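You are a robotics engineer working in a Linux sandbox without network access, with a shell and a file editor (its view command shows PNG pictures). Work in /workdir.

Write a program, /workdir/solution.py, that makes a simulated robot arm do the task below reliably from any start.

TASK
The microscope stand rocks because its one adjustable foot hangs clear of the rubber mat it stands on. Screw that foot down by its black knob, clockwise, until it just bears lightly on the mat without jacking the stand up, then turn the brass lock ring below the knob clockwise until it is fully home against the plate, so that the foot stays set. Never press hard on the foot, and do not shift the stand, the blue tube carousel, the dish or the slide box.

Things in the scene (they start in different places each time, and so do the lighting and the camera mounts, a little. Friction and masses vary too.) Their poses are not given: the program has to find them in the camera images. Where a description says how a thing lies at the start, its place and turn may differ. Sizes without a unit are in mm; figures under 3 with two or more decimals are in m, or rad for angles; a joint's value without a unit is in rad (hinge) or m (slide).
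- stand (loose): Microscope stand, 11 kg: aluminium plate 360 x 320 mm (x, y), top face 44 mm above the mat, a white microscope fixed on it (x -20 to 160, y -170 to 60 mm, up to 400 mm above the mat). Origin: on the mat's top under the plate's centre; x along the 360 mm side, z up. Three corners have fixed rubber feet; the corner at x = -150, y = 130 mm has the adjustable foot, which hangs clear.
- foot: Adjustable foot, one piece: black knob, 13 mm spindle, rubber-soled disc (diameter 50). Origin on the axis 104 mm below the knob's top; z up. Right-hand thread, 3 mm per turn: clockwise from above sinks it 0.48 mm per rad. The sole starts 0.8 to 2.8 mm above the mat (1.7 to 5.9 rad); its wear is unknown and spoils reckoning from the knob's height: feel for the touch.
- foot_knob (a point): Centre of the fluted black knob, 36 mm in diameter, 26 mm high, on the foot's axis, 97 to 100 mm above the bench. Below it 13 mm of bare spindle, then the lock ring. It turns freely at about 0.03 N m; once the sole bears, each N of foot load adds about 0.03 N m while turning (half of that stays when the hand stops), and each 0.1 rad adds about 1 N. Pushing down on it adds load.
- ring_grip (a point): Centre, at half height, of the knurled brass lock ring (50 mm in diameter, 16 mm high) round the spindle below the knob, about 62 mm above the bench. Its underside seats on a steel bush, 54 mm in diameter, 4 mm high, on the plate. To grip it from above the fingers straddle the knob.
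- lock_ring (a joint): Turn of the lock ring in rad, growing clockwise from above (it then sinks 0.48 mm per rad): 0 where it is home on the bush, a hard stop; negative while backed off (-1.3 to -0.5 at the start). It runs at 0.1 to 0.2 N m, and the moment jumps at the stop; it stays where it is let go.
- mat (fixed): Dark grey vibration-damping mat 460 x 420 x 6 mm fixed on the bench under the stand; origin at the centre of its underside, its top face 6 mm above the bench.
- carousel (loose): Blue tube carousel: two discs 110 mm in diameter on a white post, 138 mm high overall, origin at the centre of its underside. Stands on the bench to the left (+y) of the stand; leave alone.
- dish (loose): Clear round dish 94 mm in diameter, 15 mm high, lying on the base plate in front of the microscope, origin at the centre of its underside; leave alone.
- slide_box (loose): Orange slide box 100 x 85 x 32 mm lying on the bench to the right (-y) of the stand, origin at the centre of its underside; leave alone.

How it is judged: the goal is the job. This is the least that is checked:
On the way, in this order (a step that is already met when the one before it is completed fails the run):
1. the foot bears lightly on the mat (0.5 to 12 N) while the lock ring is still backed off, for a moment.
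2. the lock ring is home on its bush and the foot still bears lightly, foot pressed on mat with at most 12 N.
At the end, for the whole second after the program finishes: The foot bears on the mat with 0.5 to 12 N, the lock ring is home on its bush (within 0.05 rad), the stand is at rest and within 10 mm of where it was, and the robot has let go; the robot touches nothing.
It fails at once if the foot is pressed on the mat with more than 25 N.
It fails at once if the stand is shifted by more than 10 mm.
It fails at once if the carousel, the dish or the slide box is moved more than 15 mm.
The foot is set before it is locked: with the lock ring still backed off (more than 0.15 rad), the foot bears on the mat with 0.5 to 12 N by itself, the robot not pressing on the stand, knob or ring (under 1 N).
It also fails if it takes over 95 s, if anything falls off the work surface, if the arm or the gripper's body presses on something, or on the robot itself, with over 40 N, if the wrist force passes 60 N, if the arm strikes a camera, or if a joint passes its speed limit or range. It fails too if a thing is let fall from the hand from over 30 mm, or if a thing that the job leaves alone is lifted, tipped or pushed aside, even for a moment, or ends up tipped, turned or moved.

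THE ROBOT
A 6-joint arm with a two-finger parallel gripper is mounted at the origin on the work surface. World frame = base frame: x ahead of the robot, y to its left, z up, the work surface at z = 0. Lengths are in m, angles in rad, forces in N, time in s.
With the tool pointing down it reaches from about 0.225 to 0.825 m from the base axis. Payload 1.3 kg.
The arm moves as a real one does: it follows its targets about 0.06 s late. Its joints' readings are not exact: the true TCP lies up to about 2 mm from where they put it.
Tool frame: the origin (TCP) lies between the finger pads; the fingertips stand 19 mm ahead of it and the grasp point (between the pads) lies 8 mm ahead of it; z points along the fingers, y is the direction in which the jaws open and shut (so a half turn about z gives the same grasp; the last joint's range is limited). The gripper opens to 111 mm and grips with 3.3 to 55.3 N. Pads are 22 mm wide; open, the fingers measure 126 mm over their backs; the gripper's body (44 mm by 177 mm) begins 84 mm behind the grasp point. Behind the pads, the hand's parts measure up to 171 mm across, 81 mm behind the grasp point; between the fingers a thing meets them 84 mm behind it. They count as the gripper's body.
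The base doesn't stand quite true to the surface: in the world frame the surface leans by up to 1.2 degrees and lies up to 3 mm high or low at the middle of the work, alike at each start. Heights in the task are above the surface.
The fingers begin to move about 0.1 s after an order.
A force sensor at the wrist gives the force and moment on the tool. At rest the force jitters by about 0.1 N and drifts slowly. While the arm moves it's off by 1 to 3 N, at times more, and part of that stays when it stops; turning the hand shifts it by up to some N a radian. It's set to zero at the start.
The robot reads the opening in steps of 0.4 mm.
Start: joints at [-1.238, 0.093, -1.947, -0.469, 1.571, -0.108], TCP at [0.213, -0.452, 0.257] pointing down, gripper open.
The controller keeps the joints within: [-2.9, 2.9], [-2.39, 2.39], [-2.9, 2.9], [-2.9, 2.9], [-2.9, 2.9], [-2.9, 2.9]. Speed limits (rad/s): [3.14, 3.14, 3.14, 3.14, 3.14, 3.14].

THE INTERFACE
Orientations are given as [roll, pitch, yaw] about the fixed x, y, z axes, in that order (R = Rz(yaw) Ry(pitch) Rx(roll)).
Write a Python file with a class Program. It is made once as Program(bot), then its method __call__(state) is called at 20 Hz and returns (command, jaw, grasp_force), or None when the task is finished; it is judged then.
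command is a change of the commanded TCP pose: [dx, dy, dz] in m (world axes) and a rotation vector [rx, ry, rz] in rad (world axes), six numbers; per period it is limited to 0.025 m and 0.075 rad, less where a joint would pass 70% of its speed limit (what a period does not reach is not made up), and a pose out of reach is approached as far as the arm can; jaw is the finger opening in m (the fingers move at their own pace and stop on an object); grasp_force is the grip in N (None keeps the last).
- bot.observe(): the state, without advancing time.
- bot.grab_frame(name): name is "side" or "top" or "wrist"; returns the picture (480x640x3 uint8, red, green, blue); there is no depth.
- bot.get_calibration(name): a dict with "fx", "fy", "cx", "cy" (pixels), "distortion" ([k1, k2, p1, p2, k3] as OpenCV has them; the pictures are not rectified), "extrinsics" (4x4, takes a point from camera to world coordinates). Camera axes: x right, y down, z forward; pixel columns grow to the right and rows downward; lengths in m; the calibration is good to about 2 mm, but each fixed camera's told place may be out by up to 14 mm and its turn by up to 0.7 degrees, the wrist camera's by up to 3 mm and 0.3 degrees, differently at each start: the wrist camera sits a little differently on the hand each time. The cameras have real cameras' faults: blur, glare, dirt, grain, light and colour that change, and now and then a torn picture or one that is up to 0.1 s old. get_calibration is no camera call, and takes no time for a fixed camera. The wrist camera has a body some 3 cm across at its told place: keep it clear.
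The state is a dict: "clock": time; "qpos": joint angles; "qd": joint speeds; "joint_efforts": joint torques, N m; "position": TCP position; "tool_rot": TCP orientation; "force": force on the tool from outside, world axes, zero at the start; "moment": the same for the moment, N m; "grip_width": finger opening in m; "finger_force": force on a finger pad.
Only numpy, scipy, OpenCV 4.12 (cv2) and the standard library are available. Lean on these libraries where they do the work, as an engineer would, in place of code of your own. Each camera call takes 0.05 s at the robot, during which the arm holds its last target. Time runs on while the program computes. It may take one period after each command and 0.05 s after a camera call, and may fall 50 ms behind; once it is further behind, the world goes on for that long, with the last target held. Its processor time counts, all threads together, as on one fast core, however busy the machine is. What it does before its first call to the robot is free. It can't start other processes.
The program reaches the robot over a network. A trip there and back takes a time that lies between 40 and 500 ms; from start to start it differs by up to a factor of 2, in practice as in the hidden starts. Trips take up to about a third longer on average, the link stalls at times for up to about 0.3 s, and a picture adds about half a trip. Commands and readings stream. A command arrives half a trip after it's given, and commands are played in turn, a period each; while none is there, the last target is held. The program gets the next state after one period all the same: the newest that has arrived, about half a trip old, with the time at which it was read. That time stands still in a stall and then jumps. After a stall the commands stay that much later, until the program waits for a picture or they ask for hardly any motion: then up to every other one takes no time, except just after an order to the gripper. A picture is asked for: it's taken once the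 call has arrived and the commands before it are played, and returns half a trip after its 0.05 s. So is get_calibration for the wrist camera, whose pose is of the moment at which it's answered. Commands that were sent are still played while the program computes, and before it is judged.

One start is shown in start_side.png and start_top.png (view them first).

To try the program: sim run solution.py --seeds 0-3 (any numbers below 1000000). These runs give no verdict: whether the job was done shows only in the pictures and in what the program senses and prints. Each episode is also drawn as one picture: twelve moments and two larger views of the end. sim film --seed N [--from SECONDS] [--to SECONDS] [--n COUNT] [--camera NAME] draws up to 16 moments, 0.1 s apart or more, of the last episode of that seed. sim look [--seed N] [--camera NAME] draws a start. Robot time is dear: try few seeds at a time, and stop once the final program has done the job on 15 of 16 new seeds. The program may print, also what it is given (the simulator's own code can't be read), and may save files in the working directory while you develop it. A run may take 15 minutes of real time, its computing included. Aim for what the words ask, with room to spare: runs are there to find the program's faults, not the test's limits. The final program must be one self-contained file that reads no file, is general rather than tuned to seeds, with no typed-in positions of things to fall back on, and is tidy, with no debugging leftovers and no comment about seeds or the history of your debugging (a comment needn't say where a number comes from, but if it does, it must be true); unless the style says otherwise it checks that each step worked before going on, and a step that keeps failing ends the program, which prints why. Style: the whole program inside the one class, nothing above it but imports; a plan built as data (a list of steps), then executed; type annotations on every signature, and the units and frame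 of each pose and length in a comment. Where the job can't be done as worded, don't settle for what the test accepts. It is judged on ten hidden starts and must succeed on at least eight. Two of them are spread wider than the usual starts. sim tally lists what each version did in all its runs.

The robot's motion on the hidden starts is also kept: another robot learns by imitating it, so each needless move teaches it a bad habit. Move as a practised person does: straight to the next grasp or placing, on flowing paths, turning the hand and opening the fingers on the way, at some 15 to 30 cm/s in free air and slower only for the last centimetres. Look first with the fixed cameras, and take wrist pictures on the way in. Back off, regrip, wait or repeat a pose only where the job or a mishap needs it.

View /workdir/start_side.png

View /workdir/start_top.png

```bash
cd /workdir; ls -la; sim --help; nproc; python3 -c "import matplotlib; print('mpl')"
```

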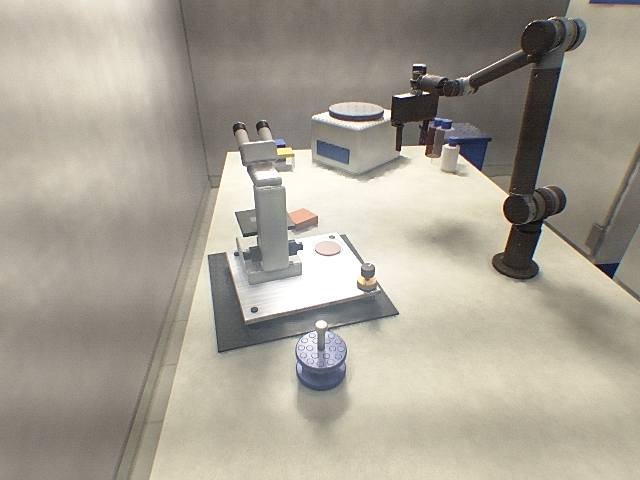

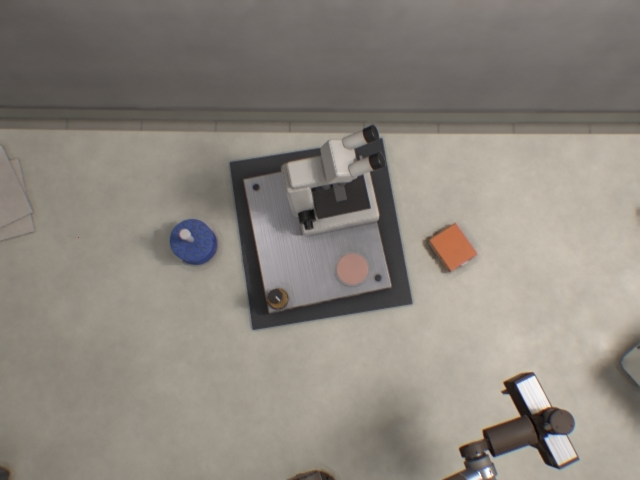

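```text
total 756
drwxr-xr-x  3 agent agent   4096 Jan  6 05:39 .
drwxr-xr-x 23 root  root    4096 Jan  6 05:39 ..
drwxr-xr-x  2 agent agent   4096 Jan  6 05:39 pics
-rw-r--r--  1 agent agent 474399 Jan  1  1970 start_side.png
-rw-r--r--  1 agent agent 285257 Jan  1  1970 start_top.png
usage: sim [-h] {run,look,film,tally} ...

positional arguments:
  {run,look,film,tally}

options:
  -h, --help            show this help message and exit
4
Traceback (most recent call last):
  File "<string>", line 1, in <module>
    import matplotlib; print('mpl')
    ^^^^^^^^^^^^^^^^^
ModuleNotFoundError: No module named 'matplotlib'
```

```bash
cd /workdir; for c in run look film tally; do sim $c --help; done; ls pics; python3 -V; python3 -c "import cv2,scipy,numpy;print(cv2.__version__,scipy.__version__,numpy.__version__)"
```

```text
usage: sim run [-h] [--seeds SEEDS] [--film] program

positional arguments:
  program

options:
  -h, --help     show this help message and exit
  --seeds SEEDS
  --film
usage: sim look [-h] [--seed SEED] [--camera CAMERA]

options:
  -h, --help       show this help message and exit
  --seed SEED
  --camera CAMERA
usage: sim film [-h] [--seed SEED] [--from START] [--to STOP] [--n N]
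                [--camera CAMERA]

options:
  -h, --help       show this help message and exit
  --seed SEED
  --from START
  --to STOP
  --n N
  --camera CAMERA
usage: sim tally [-h] [program]

positional arguments:
  program

options:
  -h, --help  show this help message and exit
Python 3.13.15
4.12.0 1.16.1 2.3.5
```

```bash
cd /workdir; mkdir -p dev; cat > dev/p0.py <<'E'
import numpy as np, cv2, pickle, time, os
class Program:
    def __init__(s, bot):
        s.bot=bot
        np.set_printoptions(precision=4,suppress=True)
        st=bot.observe(); print(st)
        d={'st':st}
        for n in ('top','side','wrist'):
            d[n]=bot.grab_frame(n); d[n+'_c']=bot.get_calibration(n); print(n,d[n+'_c'],bot.observe()['clock'])
        pickle.dump(d,open('/workdir/dev/s_%d.pkl'%(time.time()*1000),'wb'))
    def __call__(s,st):
        return None
E
time sim run dev/p0.py --seeds 0-5; ls dev pics
```

```text
seed 0: ran (1.84 s)
  peaks (forces smoothed over 0.04 s; joint_speed as a share of its limit): {'wrist_N': 1.9, 'joint_speed': 0.02}
  printed:
    {'clock': 0.0, 'qpos': array([-1.2352,  0.1039, -1.9538, -0.4595,  1.5759, -0.1076]), 'qd': array([ 0.0049, -0.04  ,  0.0495, -0.0629, -0.006 , -0.0002]), 'joint_efforts': array([ -0.0251, -10.5771,   8.0626,  -1.855 ,  -0.0091,   0.0133]), 'position': array([ 0.2141, -0.4477,  0.2475]), 'tool_rot': array([-3.1336,  0.0268, -1.1276]), 'force': array([0., 0., 0.]), 'moment': array([-0.0001, -0.0012,  0.0007]), 'finger_force': 0.0, 'grip_width': 0.111168}
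    top {'fx': 662.2, 'fy': 662.2, 'cx': 337.2, 'cy': 257.1, 'distortion': array([0.0486, 0.    , 0.    , 0.    , 0.    ]), 'extrinsics': array([[-0.013 , -0.9837,  0.1792,  0.2858],
           [-0.9999,  0.0123, -0.0048, -0.0599],
           [ 0.0025, -0.1793, -0.9838,  1.7081],
           [ 0.    ,  0.    ,  0.    ,  1.    ]])} 0.1167
    side {'fx': 397.3, 'fy': 397.3, 'cx': 322.7, 'cy': 247.2, 'distortion': array([0.0292, 0.    , 0.    , 0.    , 0.    ]), 'extrinsics': array([[-0.9923,  0.0516, -0.113 ,  0.7097],
           [ 0.1231,  0.5267, -0.8411,  0.8966],
           [ 0.0161, -0.8485, -0.529 ,  0.6812],
           [ 0.    ,  0.    ,  0.    ,  1.    ]])} 0.25
    wrist {'fx': 488.1333333333333, 'fy': 488.1333333333333, 'cx': 319.85999999999996, 'cy': 243.69333333333336, 'distortion': array([0., 0., 0., 0., 0.]), 'extrinsics': array([[-0.9032, -0.4094, -0.1289,  0.228 ],
           [-0.4291,  0.8557,  0.2893, -0.5368],
           [-0.0082,  0.3166, -0.9485,  0.3898],
           [ 0.    ,  0.    ,  0.    ,  1.    ]])} 0.5167
seed 1: ran (1.75 s)
  peaks (forces smoothed over 0.04 s; joint_speed as a share of its limit): {'wrist_N': 1.9, 'joint_speed': 0.02}
  printed:
    {'clock': 0.0, 'qpos': array([-1.2352,  0.1039, -1.9538, -0.4595,  1.5759, -0.1076]), 'qd': array([ 0.0039, -0.0393,  0.0497, -0.0624, -0.0033,  0.0011]), 'joint_efforts': array([ -0.0179, -10.6208,   8.0791,  -1.85  ,   0.0277,   0.031 ]), 'position': array([ 0.2141, -0.4477,  0.2475]), 'tool_rot': array([-3.1336,  0.0268, -1.1276]), 'force': array([0., 0., 0.]), 'moment': array([0.0133, 0.0089, 0.005 ]), 'finger_force': 0.0, 'grip_width': 0.111168}
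    top {'fx': 662.2, 'fy': 662.2, 'cx': 337.2, 'cy': 257.1, 'distortion': array([0.0486, 0.    , 0.    , 0.    , 0.    ]), 'extrinsics': array([[-0.0195, -0.9825,  0.1854,  0.2583],
           [-0.9998,  0.0208,  0.0047, -0.0463],
           [-0.0085, -0.1853, -0.9826,  1.7226],
           [ 0.    ,  0.    ,  0.    ,  1.    ]])} 0.1083
    side {'fx': 397.3, 'fy': 397.3, 'cx': 322.7, 'cy': 247.2, 'distortion': array([0.0292, 0.    , 0.    , 0.    , 0.    ]), 'extrinsics': array([[-0.988 ,  0.1015, -0.1168,  0.7093],
           [ 0.1529,  0.5237, -0.8381,  0.9101],
           [-0.0238, -0.8458, -0.5329,  0.6965],
           [ 0.    ,  0.    ,  0.    ,  1.    ]])} 0.2417
    wrist {'fx': 488.1333333333333, 'fy': 488.1333333333333, 'cx': 319.85999999999996, 'cy': 243.69333333333336, 'distortion': array([0., 0., 0., 0., 0.]), 'extrinsics': array([[-0.9033, -0.4093, -0.1287,  0.2279],
           [-0.429 ,  0.8559,  0.2887, -0.5368],
           [-0.008 ,  0.316 , -0.9487,  0.3901],
           [ 0.    ,  0.    ,  0.    ,  1.    ]])} 0.425
seed 2: ran (1.87 s)
  peaks (forces smoothed over 0.04 s; joint_speed as a share of its limit): {'wrist_N': 1.9, 'joint_speed': 0.02}
  printed:
    {'clock': 0.0, 'qpos': array([-1.2352,  0.1039, -1.9538, -0.4595,  1.5759, -0.1076]), 'qd': array([ 0.0037, -0.0402,  0.0518, -0.0619, -0.004 , -0.0012]), 'joint_efforts': array([ -0.025 , -10.6502,   8.0613,  -1.8556,  -0.0061,  -0.024 ]), 'position': array([ 0.2141, -0.4477,  0.2475]), 'tool_rot': array([-3.1336,  0.0268, -1.1276]), 'force': array([0., 0., 0.]), 'moment': array([-0.0002,  0.0019,  0.0015]), 'finger_force': 0.0, 'grip_width': 0.111168}
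    top {'fx': 662.2, 'fy': 662.2, 'cx': 337.2, 'cy': 257.1, 'distortion': array([0.0486, 0.    , 0.    , 0.    , 0.    ]), 'extrinsics': array([[ 0.013 , -0.9823,  0.1869,  0.2766],
           [-0.9997, -0.0166, -0.0178, -0.0331],
           [ 0.0206, -0.1866, -0.9822,  1.7369],
           [ 0.    ,  0.    ,  0.    ,  1.    ]])} 0.125
    side {'fx': 397.3, 'fy': 397.3, 'cx': 322.7, 'cy': 247.2, 'distortion': array([0.0292, 0.    , 0.    , 0.    , 0.    ]), 'extrinsics': array([[-0.9938,  0.0671, -0.0885,  0.7077],
           [ 0.1108,  0.5417, -0.8332,  0.9191],
           [-0.008 , -0.8379, -0.5458,  0.7196],
           [ 0.    ,  0.    ,  0.    ,  1.    ]])} 0.2833
    wrist {'fx': 488.1333333333333, 'fy': 488.1333333333333, 'cx': 319.85999999999996, 'cy': 243.69333333333336, 'distortion': array([0., 0., 0., 0., 0.]), 'extrinsics': array([[-0.9032, -0.4093, -0.1291,  0.228 ],
           [-0.4291,  0.8554,  0.2902, -0.5367],
           [-0.0083,  0.3175, -0.9482,  0.3894],
           [ 0.    ,  0.    ,  0.    ,  1.    ]])} 0.5333
seed 3: ran (1.84 s)
  peaks (forces smoothed over 0.04 s; joint_speed as a share of its limit): {'wrist_N': 1.9, 'joint_speed': 0.02}
  printed:
    {'clock': 0.0, 'qpos': array([-1.2352,  0.1039, -1.9538, -0.4595,  1.5759, -0.1076]), 'qd': array([ 0.0035, -0.0388,  0.051 , -0.0616, -0.0051, -0.0009]), 'joint_efforts': array([ -0.0529, -10.6995,   8.0538,  -1.8183,   0.0096,  -0.0047]), 'position': array([ 0.2141, -0.4477,  0.2475]), 'tool_rot': array([-3.1336,  0.0268, -1.1276]), 'force': array([0., 0., 0.]), 'moment': array([-0.0105,  0.0016,  0.008 ]), 'finger_force': 0.0, 'grip_width': 0.111168}
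    top {'fx': 662.2, 'fy': 662.2, 'cx': 337.2, 'cy': 257.1, 'distortion': array([0.0486, 0.    , 0.    , 0.    , 0.    ]), 'extrinsics': array([[ 0.0234, -0.9866,  0.1615,  0.2887],
           [-0.9997, -0.0239, -0.0009, -0.0494],
           [ 0.0048, -0.1615, -0.9869,  1.7363],
           [ 0.    ,  0.    ,  0.    ,  1.    ]])} 0.125
    side {'fx': 397.3, 'fy': 397.3, 'cx': 322.7, 'cy': 247.2, 'distortion': array([0.0292, 0.    , 0.    , 0.    , 0.    ]), 'extrinsics': array([[-0.992 ,  0.0657, -0.1075,  0.689 ],
           [ 0.1259,  0.4953, -0.8596,  0.9281],
           [-0.0032, -0.8663, -0.4996,  0.6854],
           [ 0.    ,  0.    ,  0.    ,  1.    ]])} 0.275
    wrist {'fx': 488.1333333333333, 'fy': 488.1333333333333, 'cx': 319.85999999999996, 'cy': 243.69333333333336, 'distortion': array([0., 0., 0., 0., 0.]), 'extrinsics': array([[-0.9032, -0.4094, -0.1289,  0.228 ],
           [-0.4291,  0.8557,  0.2893, -0.5368],
           [-0.0082,  0.3166, -0.9485,  0.3898],
           [ 0.    ,  0.    ,  0.    ,  1.    ]])} 0.5083
seed 4: ran (1.82 s)
  peaks (forces smoothed over 0.04 s; joint_speed as a share of its limit): {'wrist_N': 1.9, 'joint_speed': 0.02}
  printed:
    {'clock': 0.0, 'qpos': array([-1.2352,  0.1039, -1.9538, -0.4595,  1.5759, -0.1076]), 'qd': array([ 0.004 , -0.0392,  0.0505, -0.063 , -0.0055,  0.0002]), 'joint_efforts': array([ -0.0308, -10.676 ,   8.0536,  -1.8424,  -0.0359,  -0.0182]), 'position': array([ 0.2141, -0.4477,  0.2475]), 'tool_rot': array([-3.1336,  0.0268, -1.1276]), 'force': array([0., 0., 0.]), 'moment': array([ 0.0019, -0.0035,  0.0163]), 'finger_force': 0.0, 'grip_width': 0.111168}
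    top {'fx': 662.2, 'fy': 662.2, 'cx': 337.2, 'cy': 257.1, 'distortion': array([0.0486, 0.    , 0.    , 0.    , 0.    ]), 'extrinsics': array([[ 0.0066, -0.9826,  0.1859,  0.261 ],
           [-1.    , -0.0052,  0.0082, -0.0605],
           [-0.0071, -0.1859, -0.9825,  1.7225],
           [ 0.    ,  0.    ,  0.    ,  1.    ]])} 0.1167
    side {'fx': 397.3, 'fy': 397.3, 'cx': 322.7, 'cy': 247.2, 'distortion': array([0.0292, 0.    , 0.    , 0.    , 0.    ]), 'extrinsics': array([[-0.9857,  0.0887, -0.1434,  0.7245],
           [ 0.1686,  0.5342, -0.8284,  0.8803],
           [ 0.0031, -0.8407, -0.5415,  0.7115],
           [ 0.    ,  0.    ,  0.    ,  1.    ]])} 0.275
    wrist {'fx': 488.1333333333333, 'fy': 488.1333333333333, 'cx': 319.85999999999996, 'cy': 243.69333333333336, 'distortion': array([0., 0., 0., 0., 0.]), 'extrinsics': array([[-0.9032, -0.4097, -0.1281,  0.2281],
           [-0.4292,  0.8565,  0.2868, -0.5369],
           [-0.0078,  0.314 , -0.9494,  0.391 ],
           [ 0.    ,  0.    ,  0.    ,  1.    ]])} 0.4833
seed 5: ran (1.77 s)
  peaks (forces smoothed over 0.04 s; joint_speed as a share of its limit): {'wrist_N': 1.9, 'joint_speed': 0.02}
  printed:
    {'clock': 0.0, 'qpos': array([-1.2352,  0.1039, -1.9538, -0.4595,  1.5759, -0.1076]), 'qd': array([ 0.0046, -0.0381,  0.0502, -0.0636, -0.0044, -0.0002]), 'joint_efforts': array([ -0.0275, -10.737 ,   8.0203,  -1.8271,  -0.0448,   0.0155]), 'position': array([ 0.2141, -0.4477,  0.2475]), 'tool_rot': array([-3.1336,  0.0268, -1.1276]), 'force': array([0., 0., 0.]), 'moment': array([-0.0157, -0.0055, -0.0013]), 'finger_force': 0.0, 'grip_width': 0.111168}
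    top {'fx': 662.2, 'fy': 662.2, 'cx': 337.2, 'cy': 257.1, 'distortion': array([0.0486, 0.    , 0.    , 0.    , 0.    ]), 'extrinsics': array([[-0.0215, -0.9838,  0.1782,  0.2725],
           [-0.9997,  0.0188, -0.0168, -0.0371],
           [ 0.0132, -0.1785, -0.9838,  1.7126],
           [ 0.    ,  0.    ,  0.    ,  1.    ]])} 0.1083
    side {'fx': 397.3, 'fy': 397.3, 'cx': 322.7, 'cy': 247.2, 'distortion': array([0.0292, 0.    , 0.    , 0.    , 0.    ]), 'extrinsics': array([[-0.99  ,  0.0987, -0.101 ,  0.6879],
           [ 0.1378,  0.5171, -0.8448,  0.9061],
           [-0.0311, -0.8502, -0.5255,  0.7062],
           [ 0.    ,  0.    ,  0.    ,  1.    ]])} 0.25
    wrist {'fx': 488.1333333333333, 'fy': 488.1333333333333, 'cx': 319.85999999999996, 'cy': 243.69333333333336, 'distortion': array([0., 0., 0., 0., 0.]), 'extrinsics': array([[-0.9033, -0.4095, -0.1282,  0.228 ],
           [-0.429 ,  0.8565,  0.2869, -0.5369],
           [-0.0077,  0.3141, -0.9493,  0.3909],
           [ 0.    ,  0.    ,  0.    ,  1.    ]])} 0.4417
6 run
dev:
p0.py
s_1799213996484.pkl
s_1799213996488.pkl
s_1799213996625.pkl
s_1799213996831.pkl
s_1799214000756.pkl
s_1799214001009.pkl

pics:

real	0m10.234s
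user	0m0.030s
sys	0m0.004s
```

```bash
cd /workdir; cat > dev/v.py <<'E'
import pickle,glob,cv2,numpy as np
D=[pickle.load(open(f,'rb')) for f in sorted(glob.glob('dev/s_*.pkl'))]
for n in ('top','side','wrist'):
    im=[d[n][...,::-1] for d in D]
    cv2.imwrite(f'dev/{n}.png',np.vstack([np.hstack(im[:3]),np.hstack(im[3:6])]))
from scipy.spatial.transform import Rotation as R
for d in D:
    T=np.eye(4);T[:3,:3]=R.from_euler('xyz',d['st']['tool_rot']).as_matrix();T[:3,3]=d['st']['position']
    print(np.round(np.linalg.inv(T)@d['wrist_c']['extrinsics'],4))
E
python3 dev/v.py
```

View /workdir/dev/top.png

View /workdir/dev/side.png

View /workdir/dev/wrist.png

```text
[[ 6.000e-04 -9.567e-01 -2.911e-01  8.260e-02]
 [ 1.000e+00  6.000e-04  0.000e+00  2.450e-02]
 [ 2.000e-04 -2.911e-01  9.567e-01 -1.448e-01]
 [ 0.000e+00  0.000e+00  0.000e+00  1.000e+00]]
[[ 6.000e-04 -9.567e-01 -2.911e-01  8.260e-02]
 [ 1.000e+00  6.000e-04  0.000e+00  2.450e-02]
 [ 2.000e-04 -2.911e-01  9.567e-01 -1.448e-01]
 [ 0.000e+00  0.000e+00  0.000e+00  1.000e+00]]
[[ 5.000e-04 -9.564e-01 -2.921e-01  8.260e-02]
 [ 1.000e+00  6.000e-04 -2.000e-04  2.450e-02]
 [ 4.000e-04 -2.921e-01  9.564e-01 -1.444e-01]
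 [ 0.000e+00  0.000e+00  0.000e+00  1.000e+00]]
[[ 4.000e-04 -9.569e-01 -2.905e-01  8.260e-02]
 [ 1.000e+00  4.000e-04  1.000e-04  2.460e-02]
 [-0.000e+00 -2.905e-01  9.569e-01 -1.451e-01]
 [ 0.000e+00  0.000e+00  0.000e+00  1.000e+00]]
[[ 6.000e-04 -9.575e-01 -2.885e-01  8.270e-02]
 [ 1.000e+00  5.000e-04  3.000e-04  2.450e-02]
 [-2.000e-04 -2.885e-01  9.575e-01 -1.460e-01]
 [ 0.000e+00  0.000e+00  0.000e+00  1.000e+00]]
[[ 4.000e-04 -9.574e-01 -2.886e-01  8.270e-02]
 [ 1.000e+00  3.000e-04  4.000e-04  2.460e-02]
 [-3.000e-04 -2.886e-01  9.574e-01 -1.459e-01]
 [ 0.000e+00  0.000e+00  0.000e+00  1.000e+00]]
```

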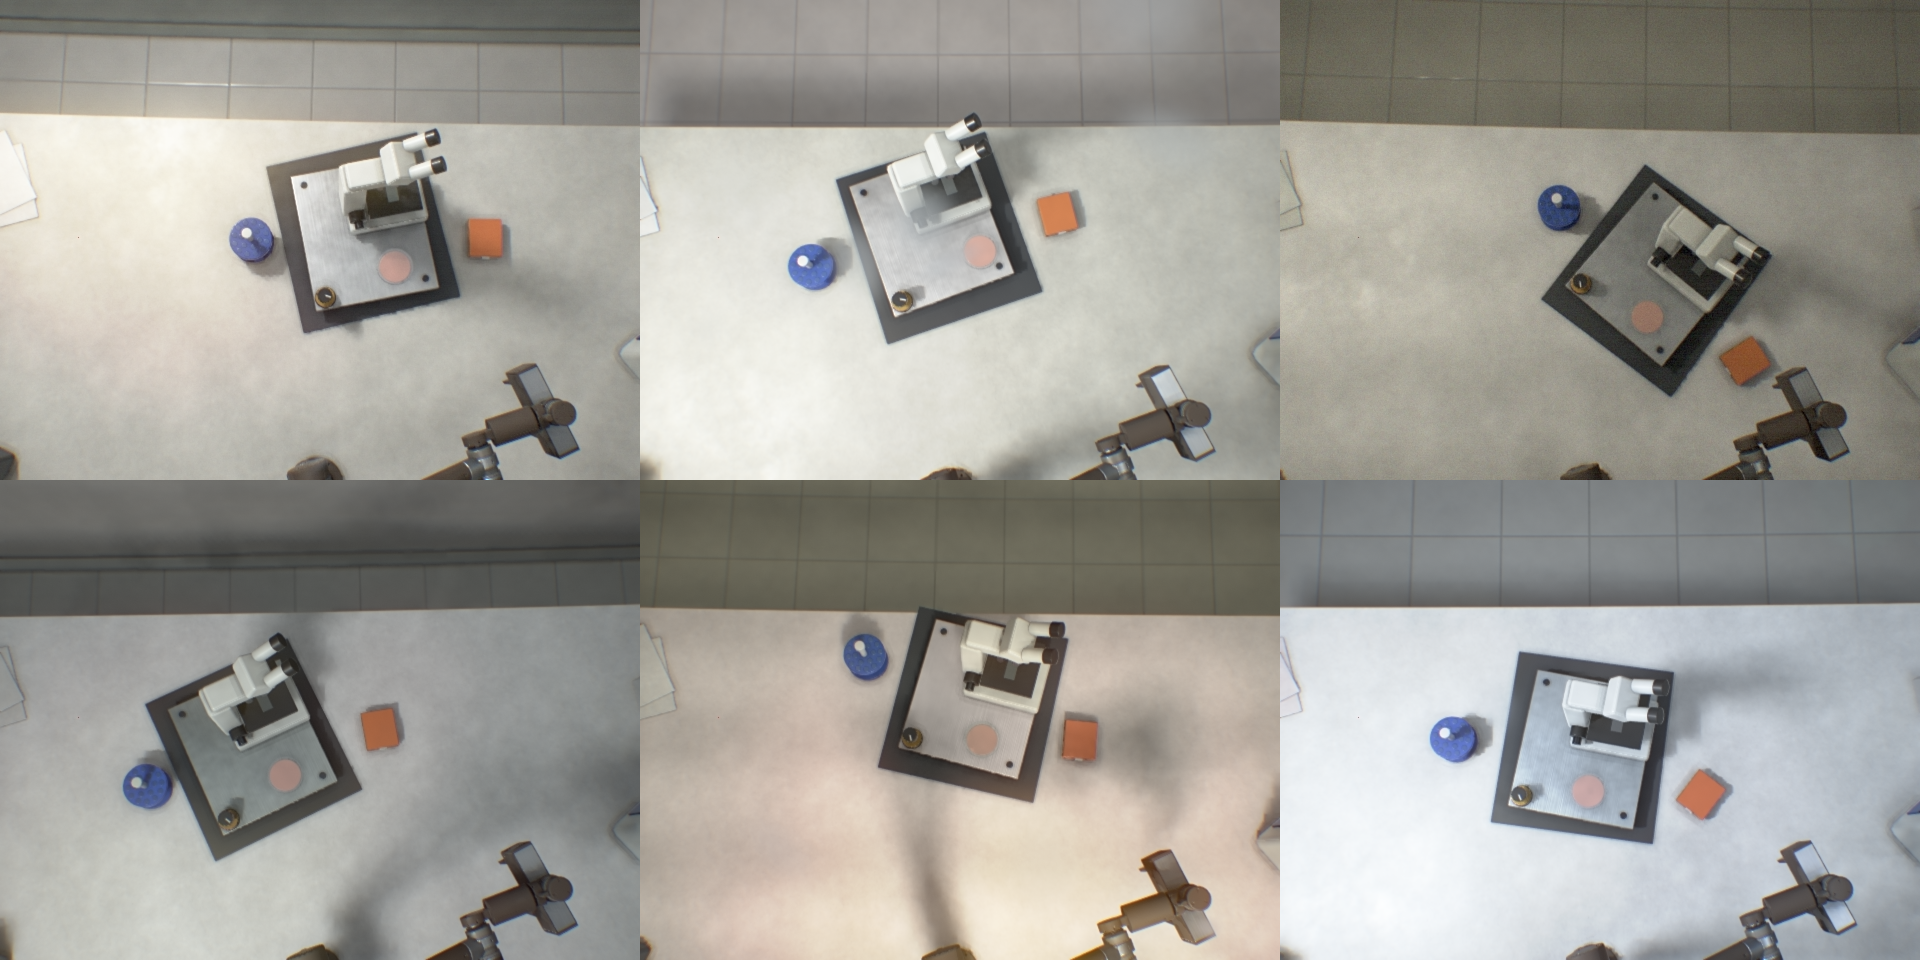

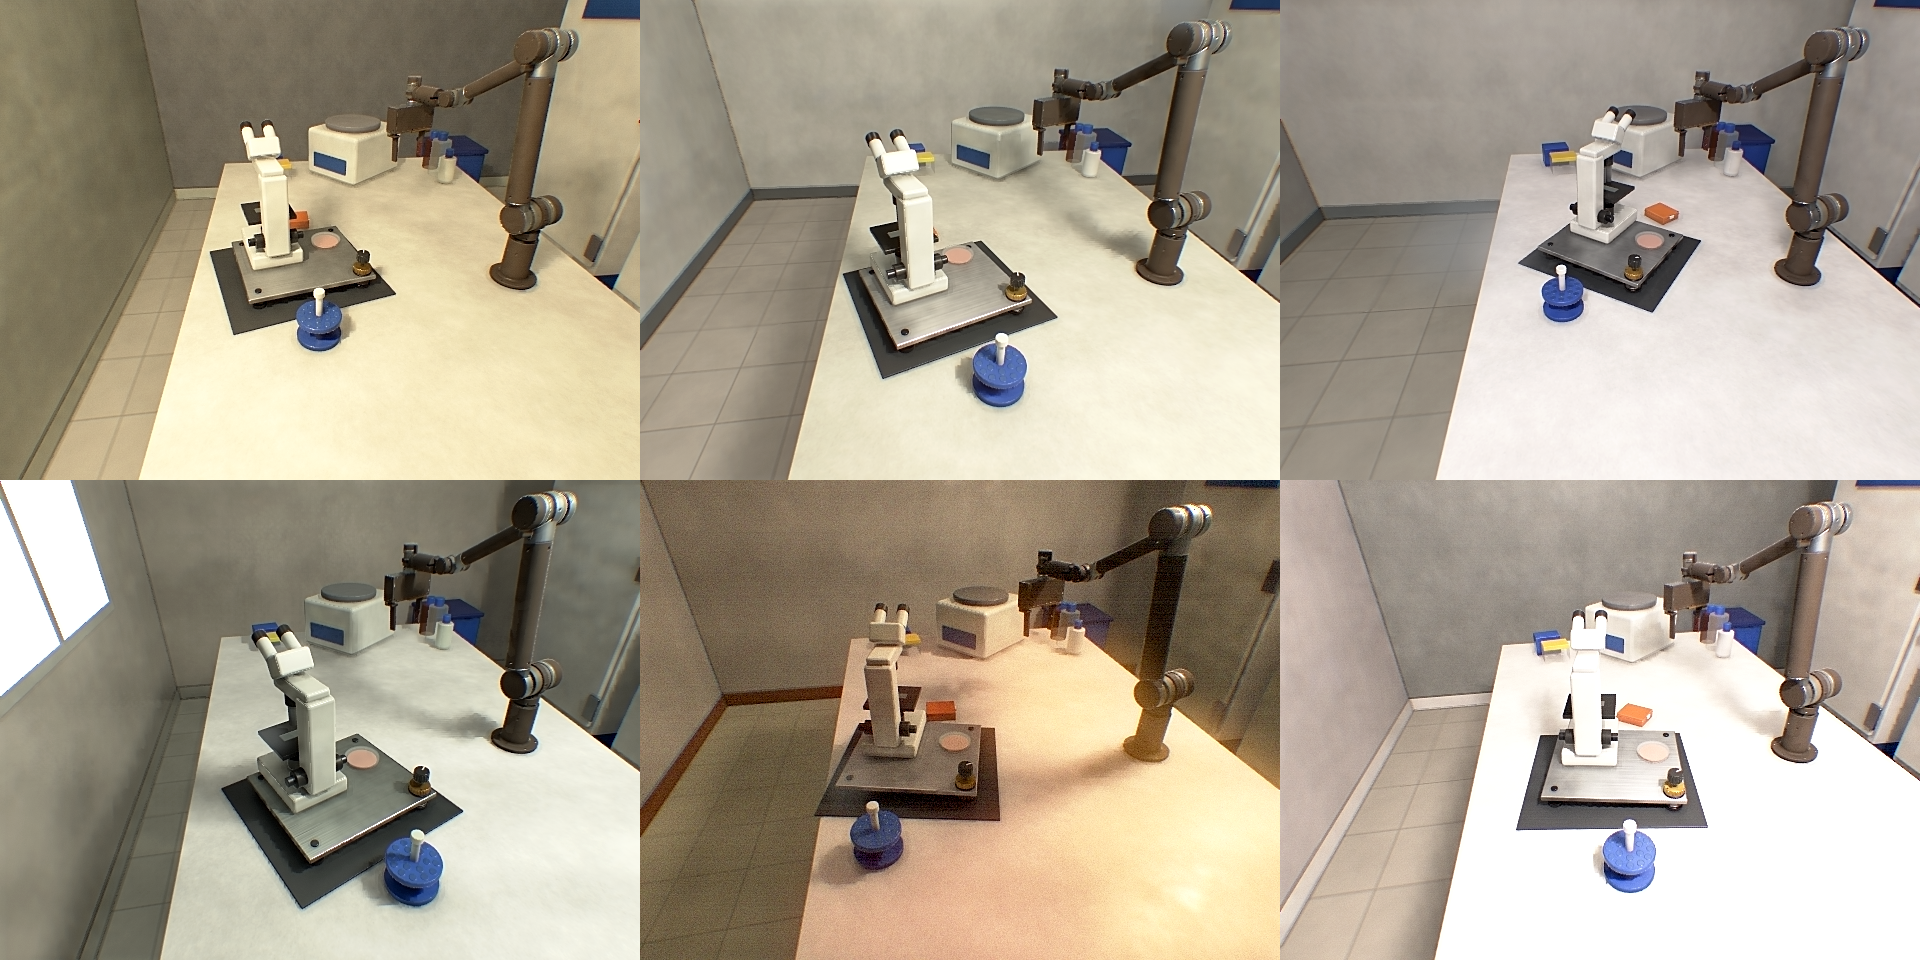

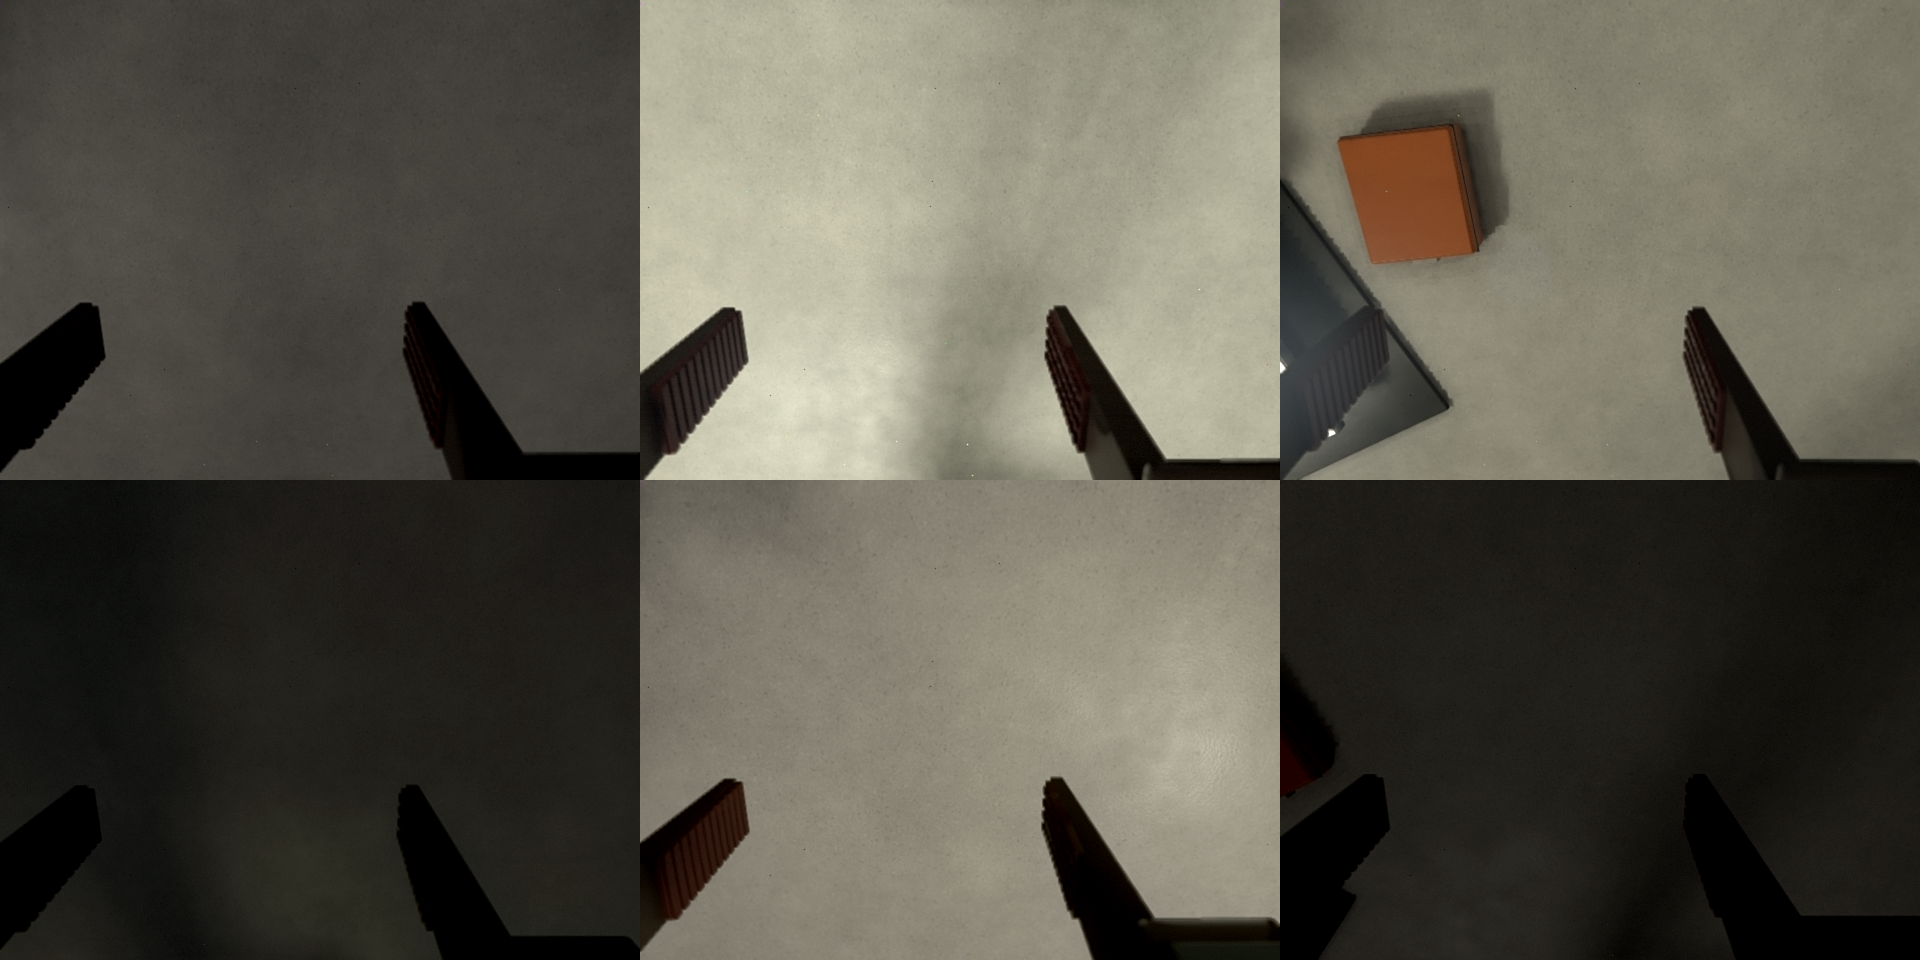

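```bash
cd /workdir; cat > dev/top.py <<'E'
import pickle,glob,cv2,numpy as np,time
def project(cal,P):
    E=np.linalg.inv(cal['extrinsics']);q=P@E[:3,:3].T+E[:3,3]
    u=q[...,:2]/q[...,2:];r2=(u*u).sum(-1,keepdims=True);k=cal['distortion']
    u=u*(1+k[0]*r2+k[1]*r2**2+k[4]*r2**3)
    return u*[cal['fx'],cal['fy']]+[cal['cx'],cal['cy']]
def ortho(img,cal,c,half,step,z):
    a=np.arange(-half,half+step/2,step);X,Y=np.meshgrid(c[0]+a,c[1]+a,indexing='ij')
    P=np.dstack([X,Y,np.full_like(X,z)]);uv=project(cal,P).astype(np.float32)
    return cv2.remap(img,uv,None,cv2.INTER_LINEAR,borderMode=cv2.BORDER_REPLICATE),P
def mat(img,cal):
    st=.005
    o,P=ortho(cv2.GaussianBlur(img,(0,0),1),cal,(.55,0),.7,st,.006)
    g=np.log(o.astype(np.float32).mean(2)+10)
    a=np.arange(-68,69)*st;X,Y=np.meshgrid(a,a,indexing='ij');res=[]
    for yaw in np.radians(np.arange(-90,90,3)):
        c,s=np.cos(yaw),np.sin(yaw)
        d=np.maximum(abs(c*X+s*Y)-.23,abs(-s*X+c*Y)-.21)
        k=(d*np.exp(-(d/.015)**2)).astype(np.float32);k[k>0]/=k[k>0].sum();k[k<0]/=-k[k<0].sum()
        _,v,_,(j,i)=cv2.minMaxLoc(cv2.matchTemplate(g,k,cv2.TM_CCORR))
        res.append((v,yaw,P[i+68,j+68]))
    return max(res,key=lambda r:r[0])
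if __name__=='__main__':
  T=[]
  for f in sorted(glob.glob('dev/s_*.pkl')):
    d=pickle.load(open(f,'rb'));row=[]
    for n in('top','side'):
        t=time.process_time();v,yaw,p=mat(d[n],d[n+'_c']);c,s=np.cos(yaw),np.sin(yaw)
        foot=p[:2]+np.array([[c,-s],[s,c]])@[-.15,.13]
        print(n,round(v,2),np.degrees(yaw).round(),p.round(3),foot.round(3),round(time.process_time()-t,2))
        o,_=ortho(d[n],d[n+'_c'],foot,.08,.0005,.07);row.append(o[...,::-1])
    T.append(np.vstack(row))
  cv2.imwrite('dev/o.png',np.hstack(T))
E
python3 dev/top.py
```

View /workdir/dev/o.png

```text
top 0.65 15.0 [ 0.645 -0.115  0.006] [ 0.466 -0.028] 0.1
side 0.57 12.0 [ 0.66  -0.17   0.006] [ 0.486 -0.074] 0.08
top 0.6 18.0 [0.66  0.035 0.006] [0.477 0.112] 0.08
side 0.72 18.0 [0.65  0.05  0.006] [0.467 0.127] 0.08
top 0.85 -36.0 [ 0.555 -0.17   0.006] [0.51  0.023] 0.08
side 0.71 -36.0 [ 0.56  -0.15   0.006] [0.515 0.043] 0.08
top 0.67 24.0 [0.565 0.185 0.006] [0.375 0.243] 0.08
side 0.71 24.0 [0.575 0.165 0.006] [0.385 0.223] 0.09
top 0.64 -12.0 [ 0.685 -0.04   0.006] [0.565 0.118] 0.08
side 0.67 -12.0 [ 0.7   -0.03   0.006] [0.58  0.128] 0.08
top 0.75 -9.0 [0.56  0.02  0.006] [0.432 0.172] 0.08
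side 0.65 -9.0 [0.565 0.025 0.006] [0.437 0.177] 0.09
```

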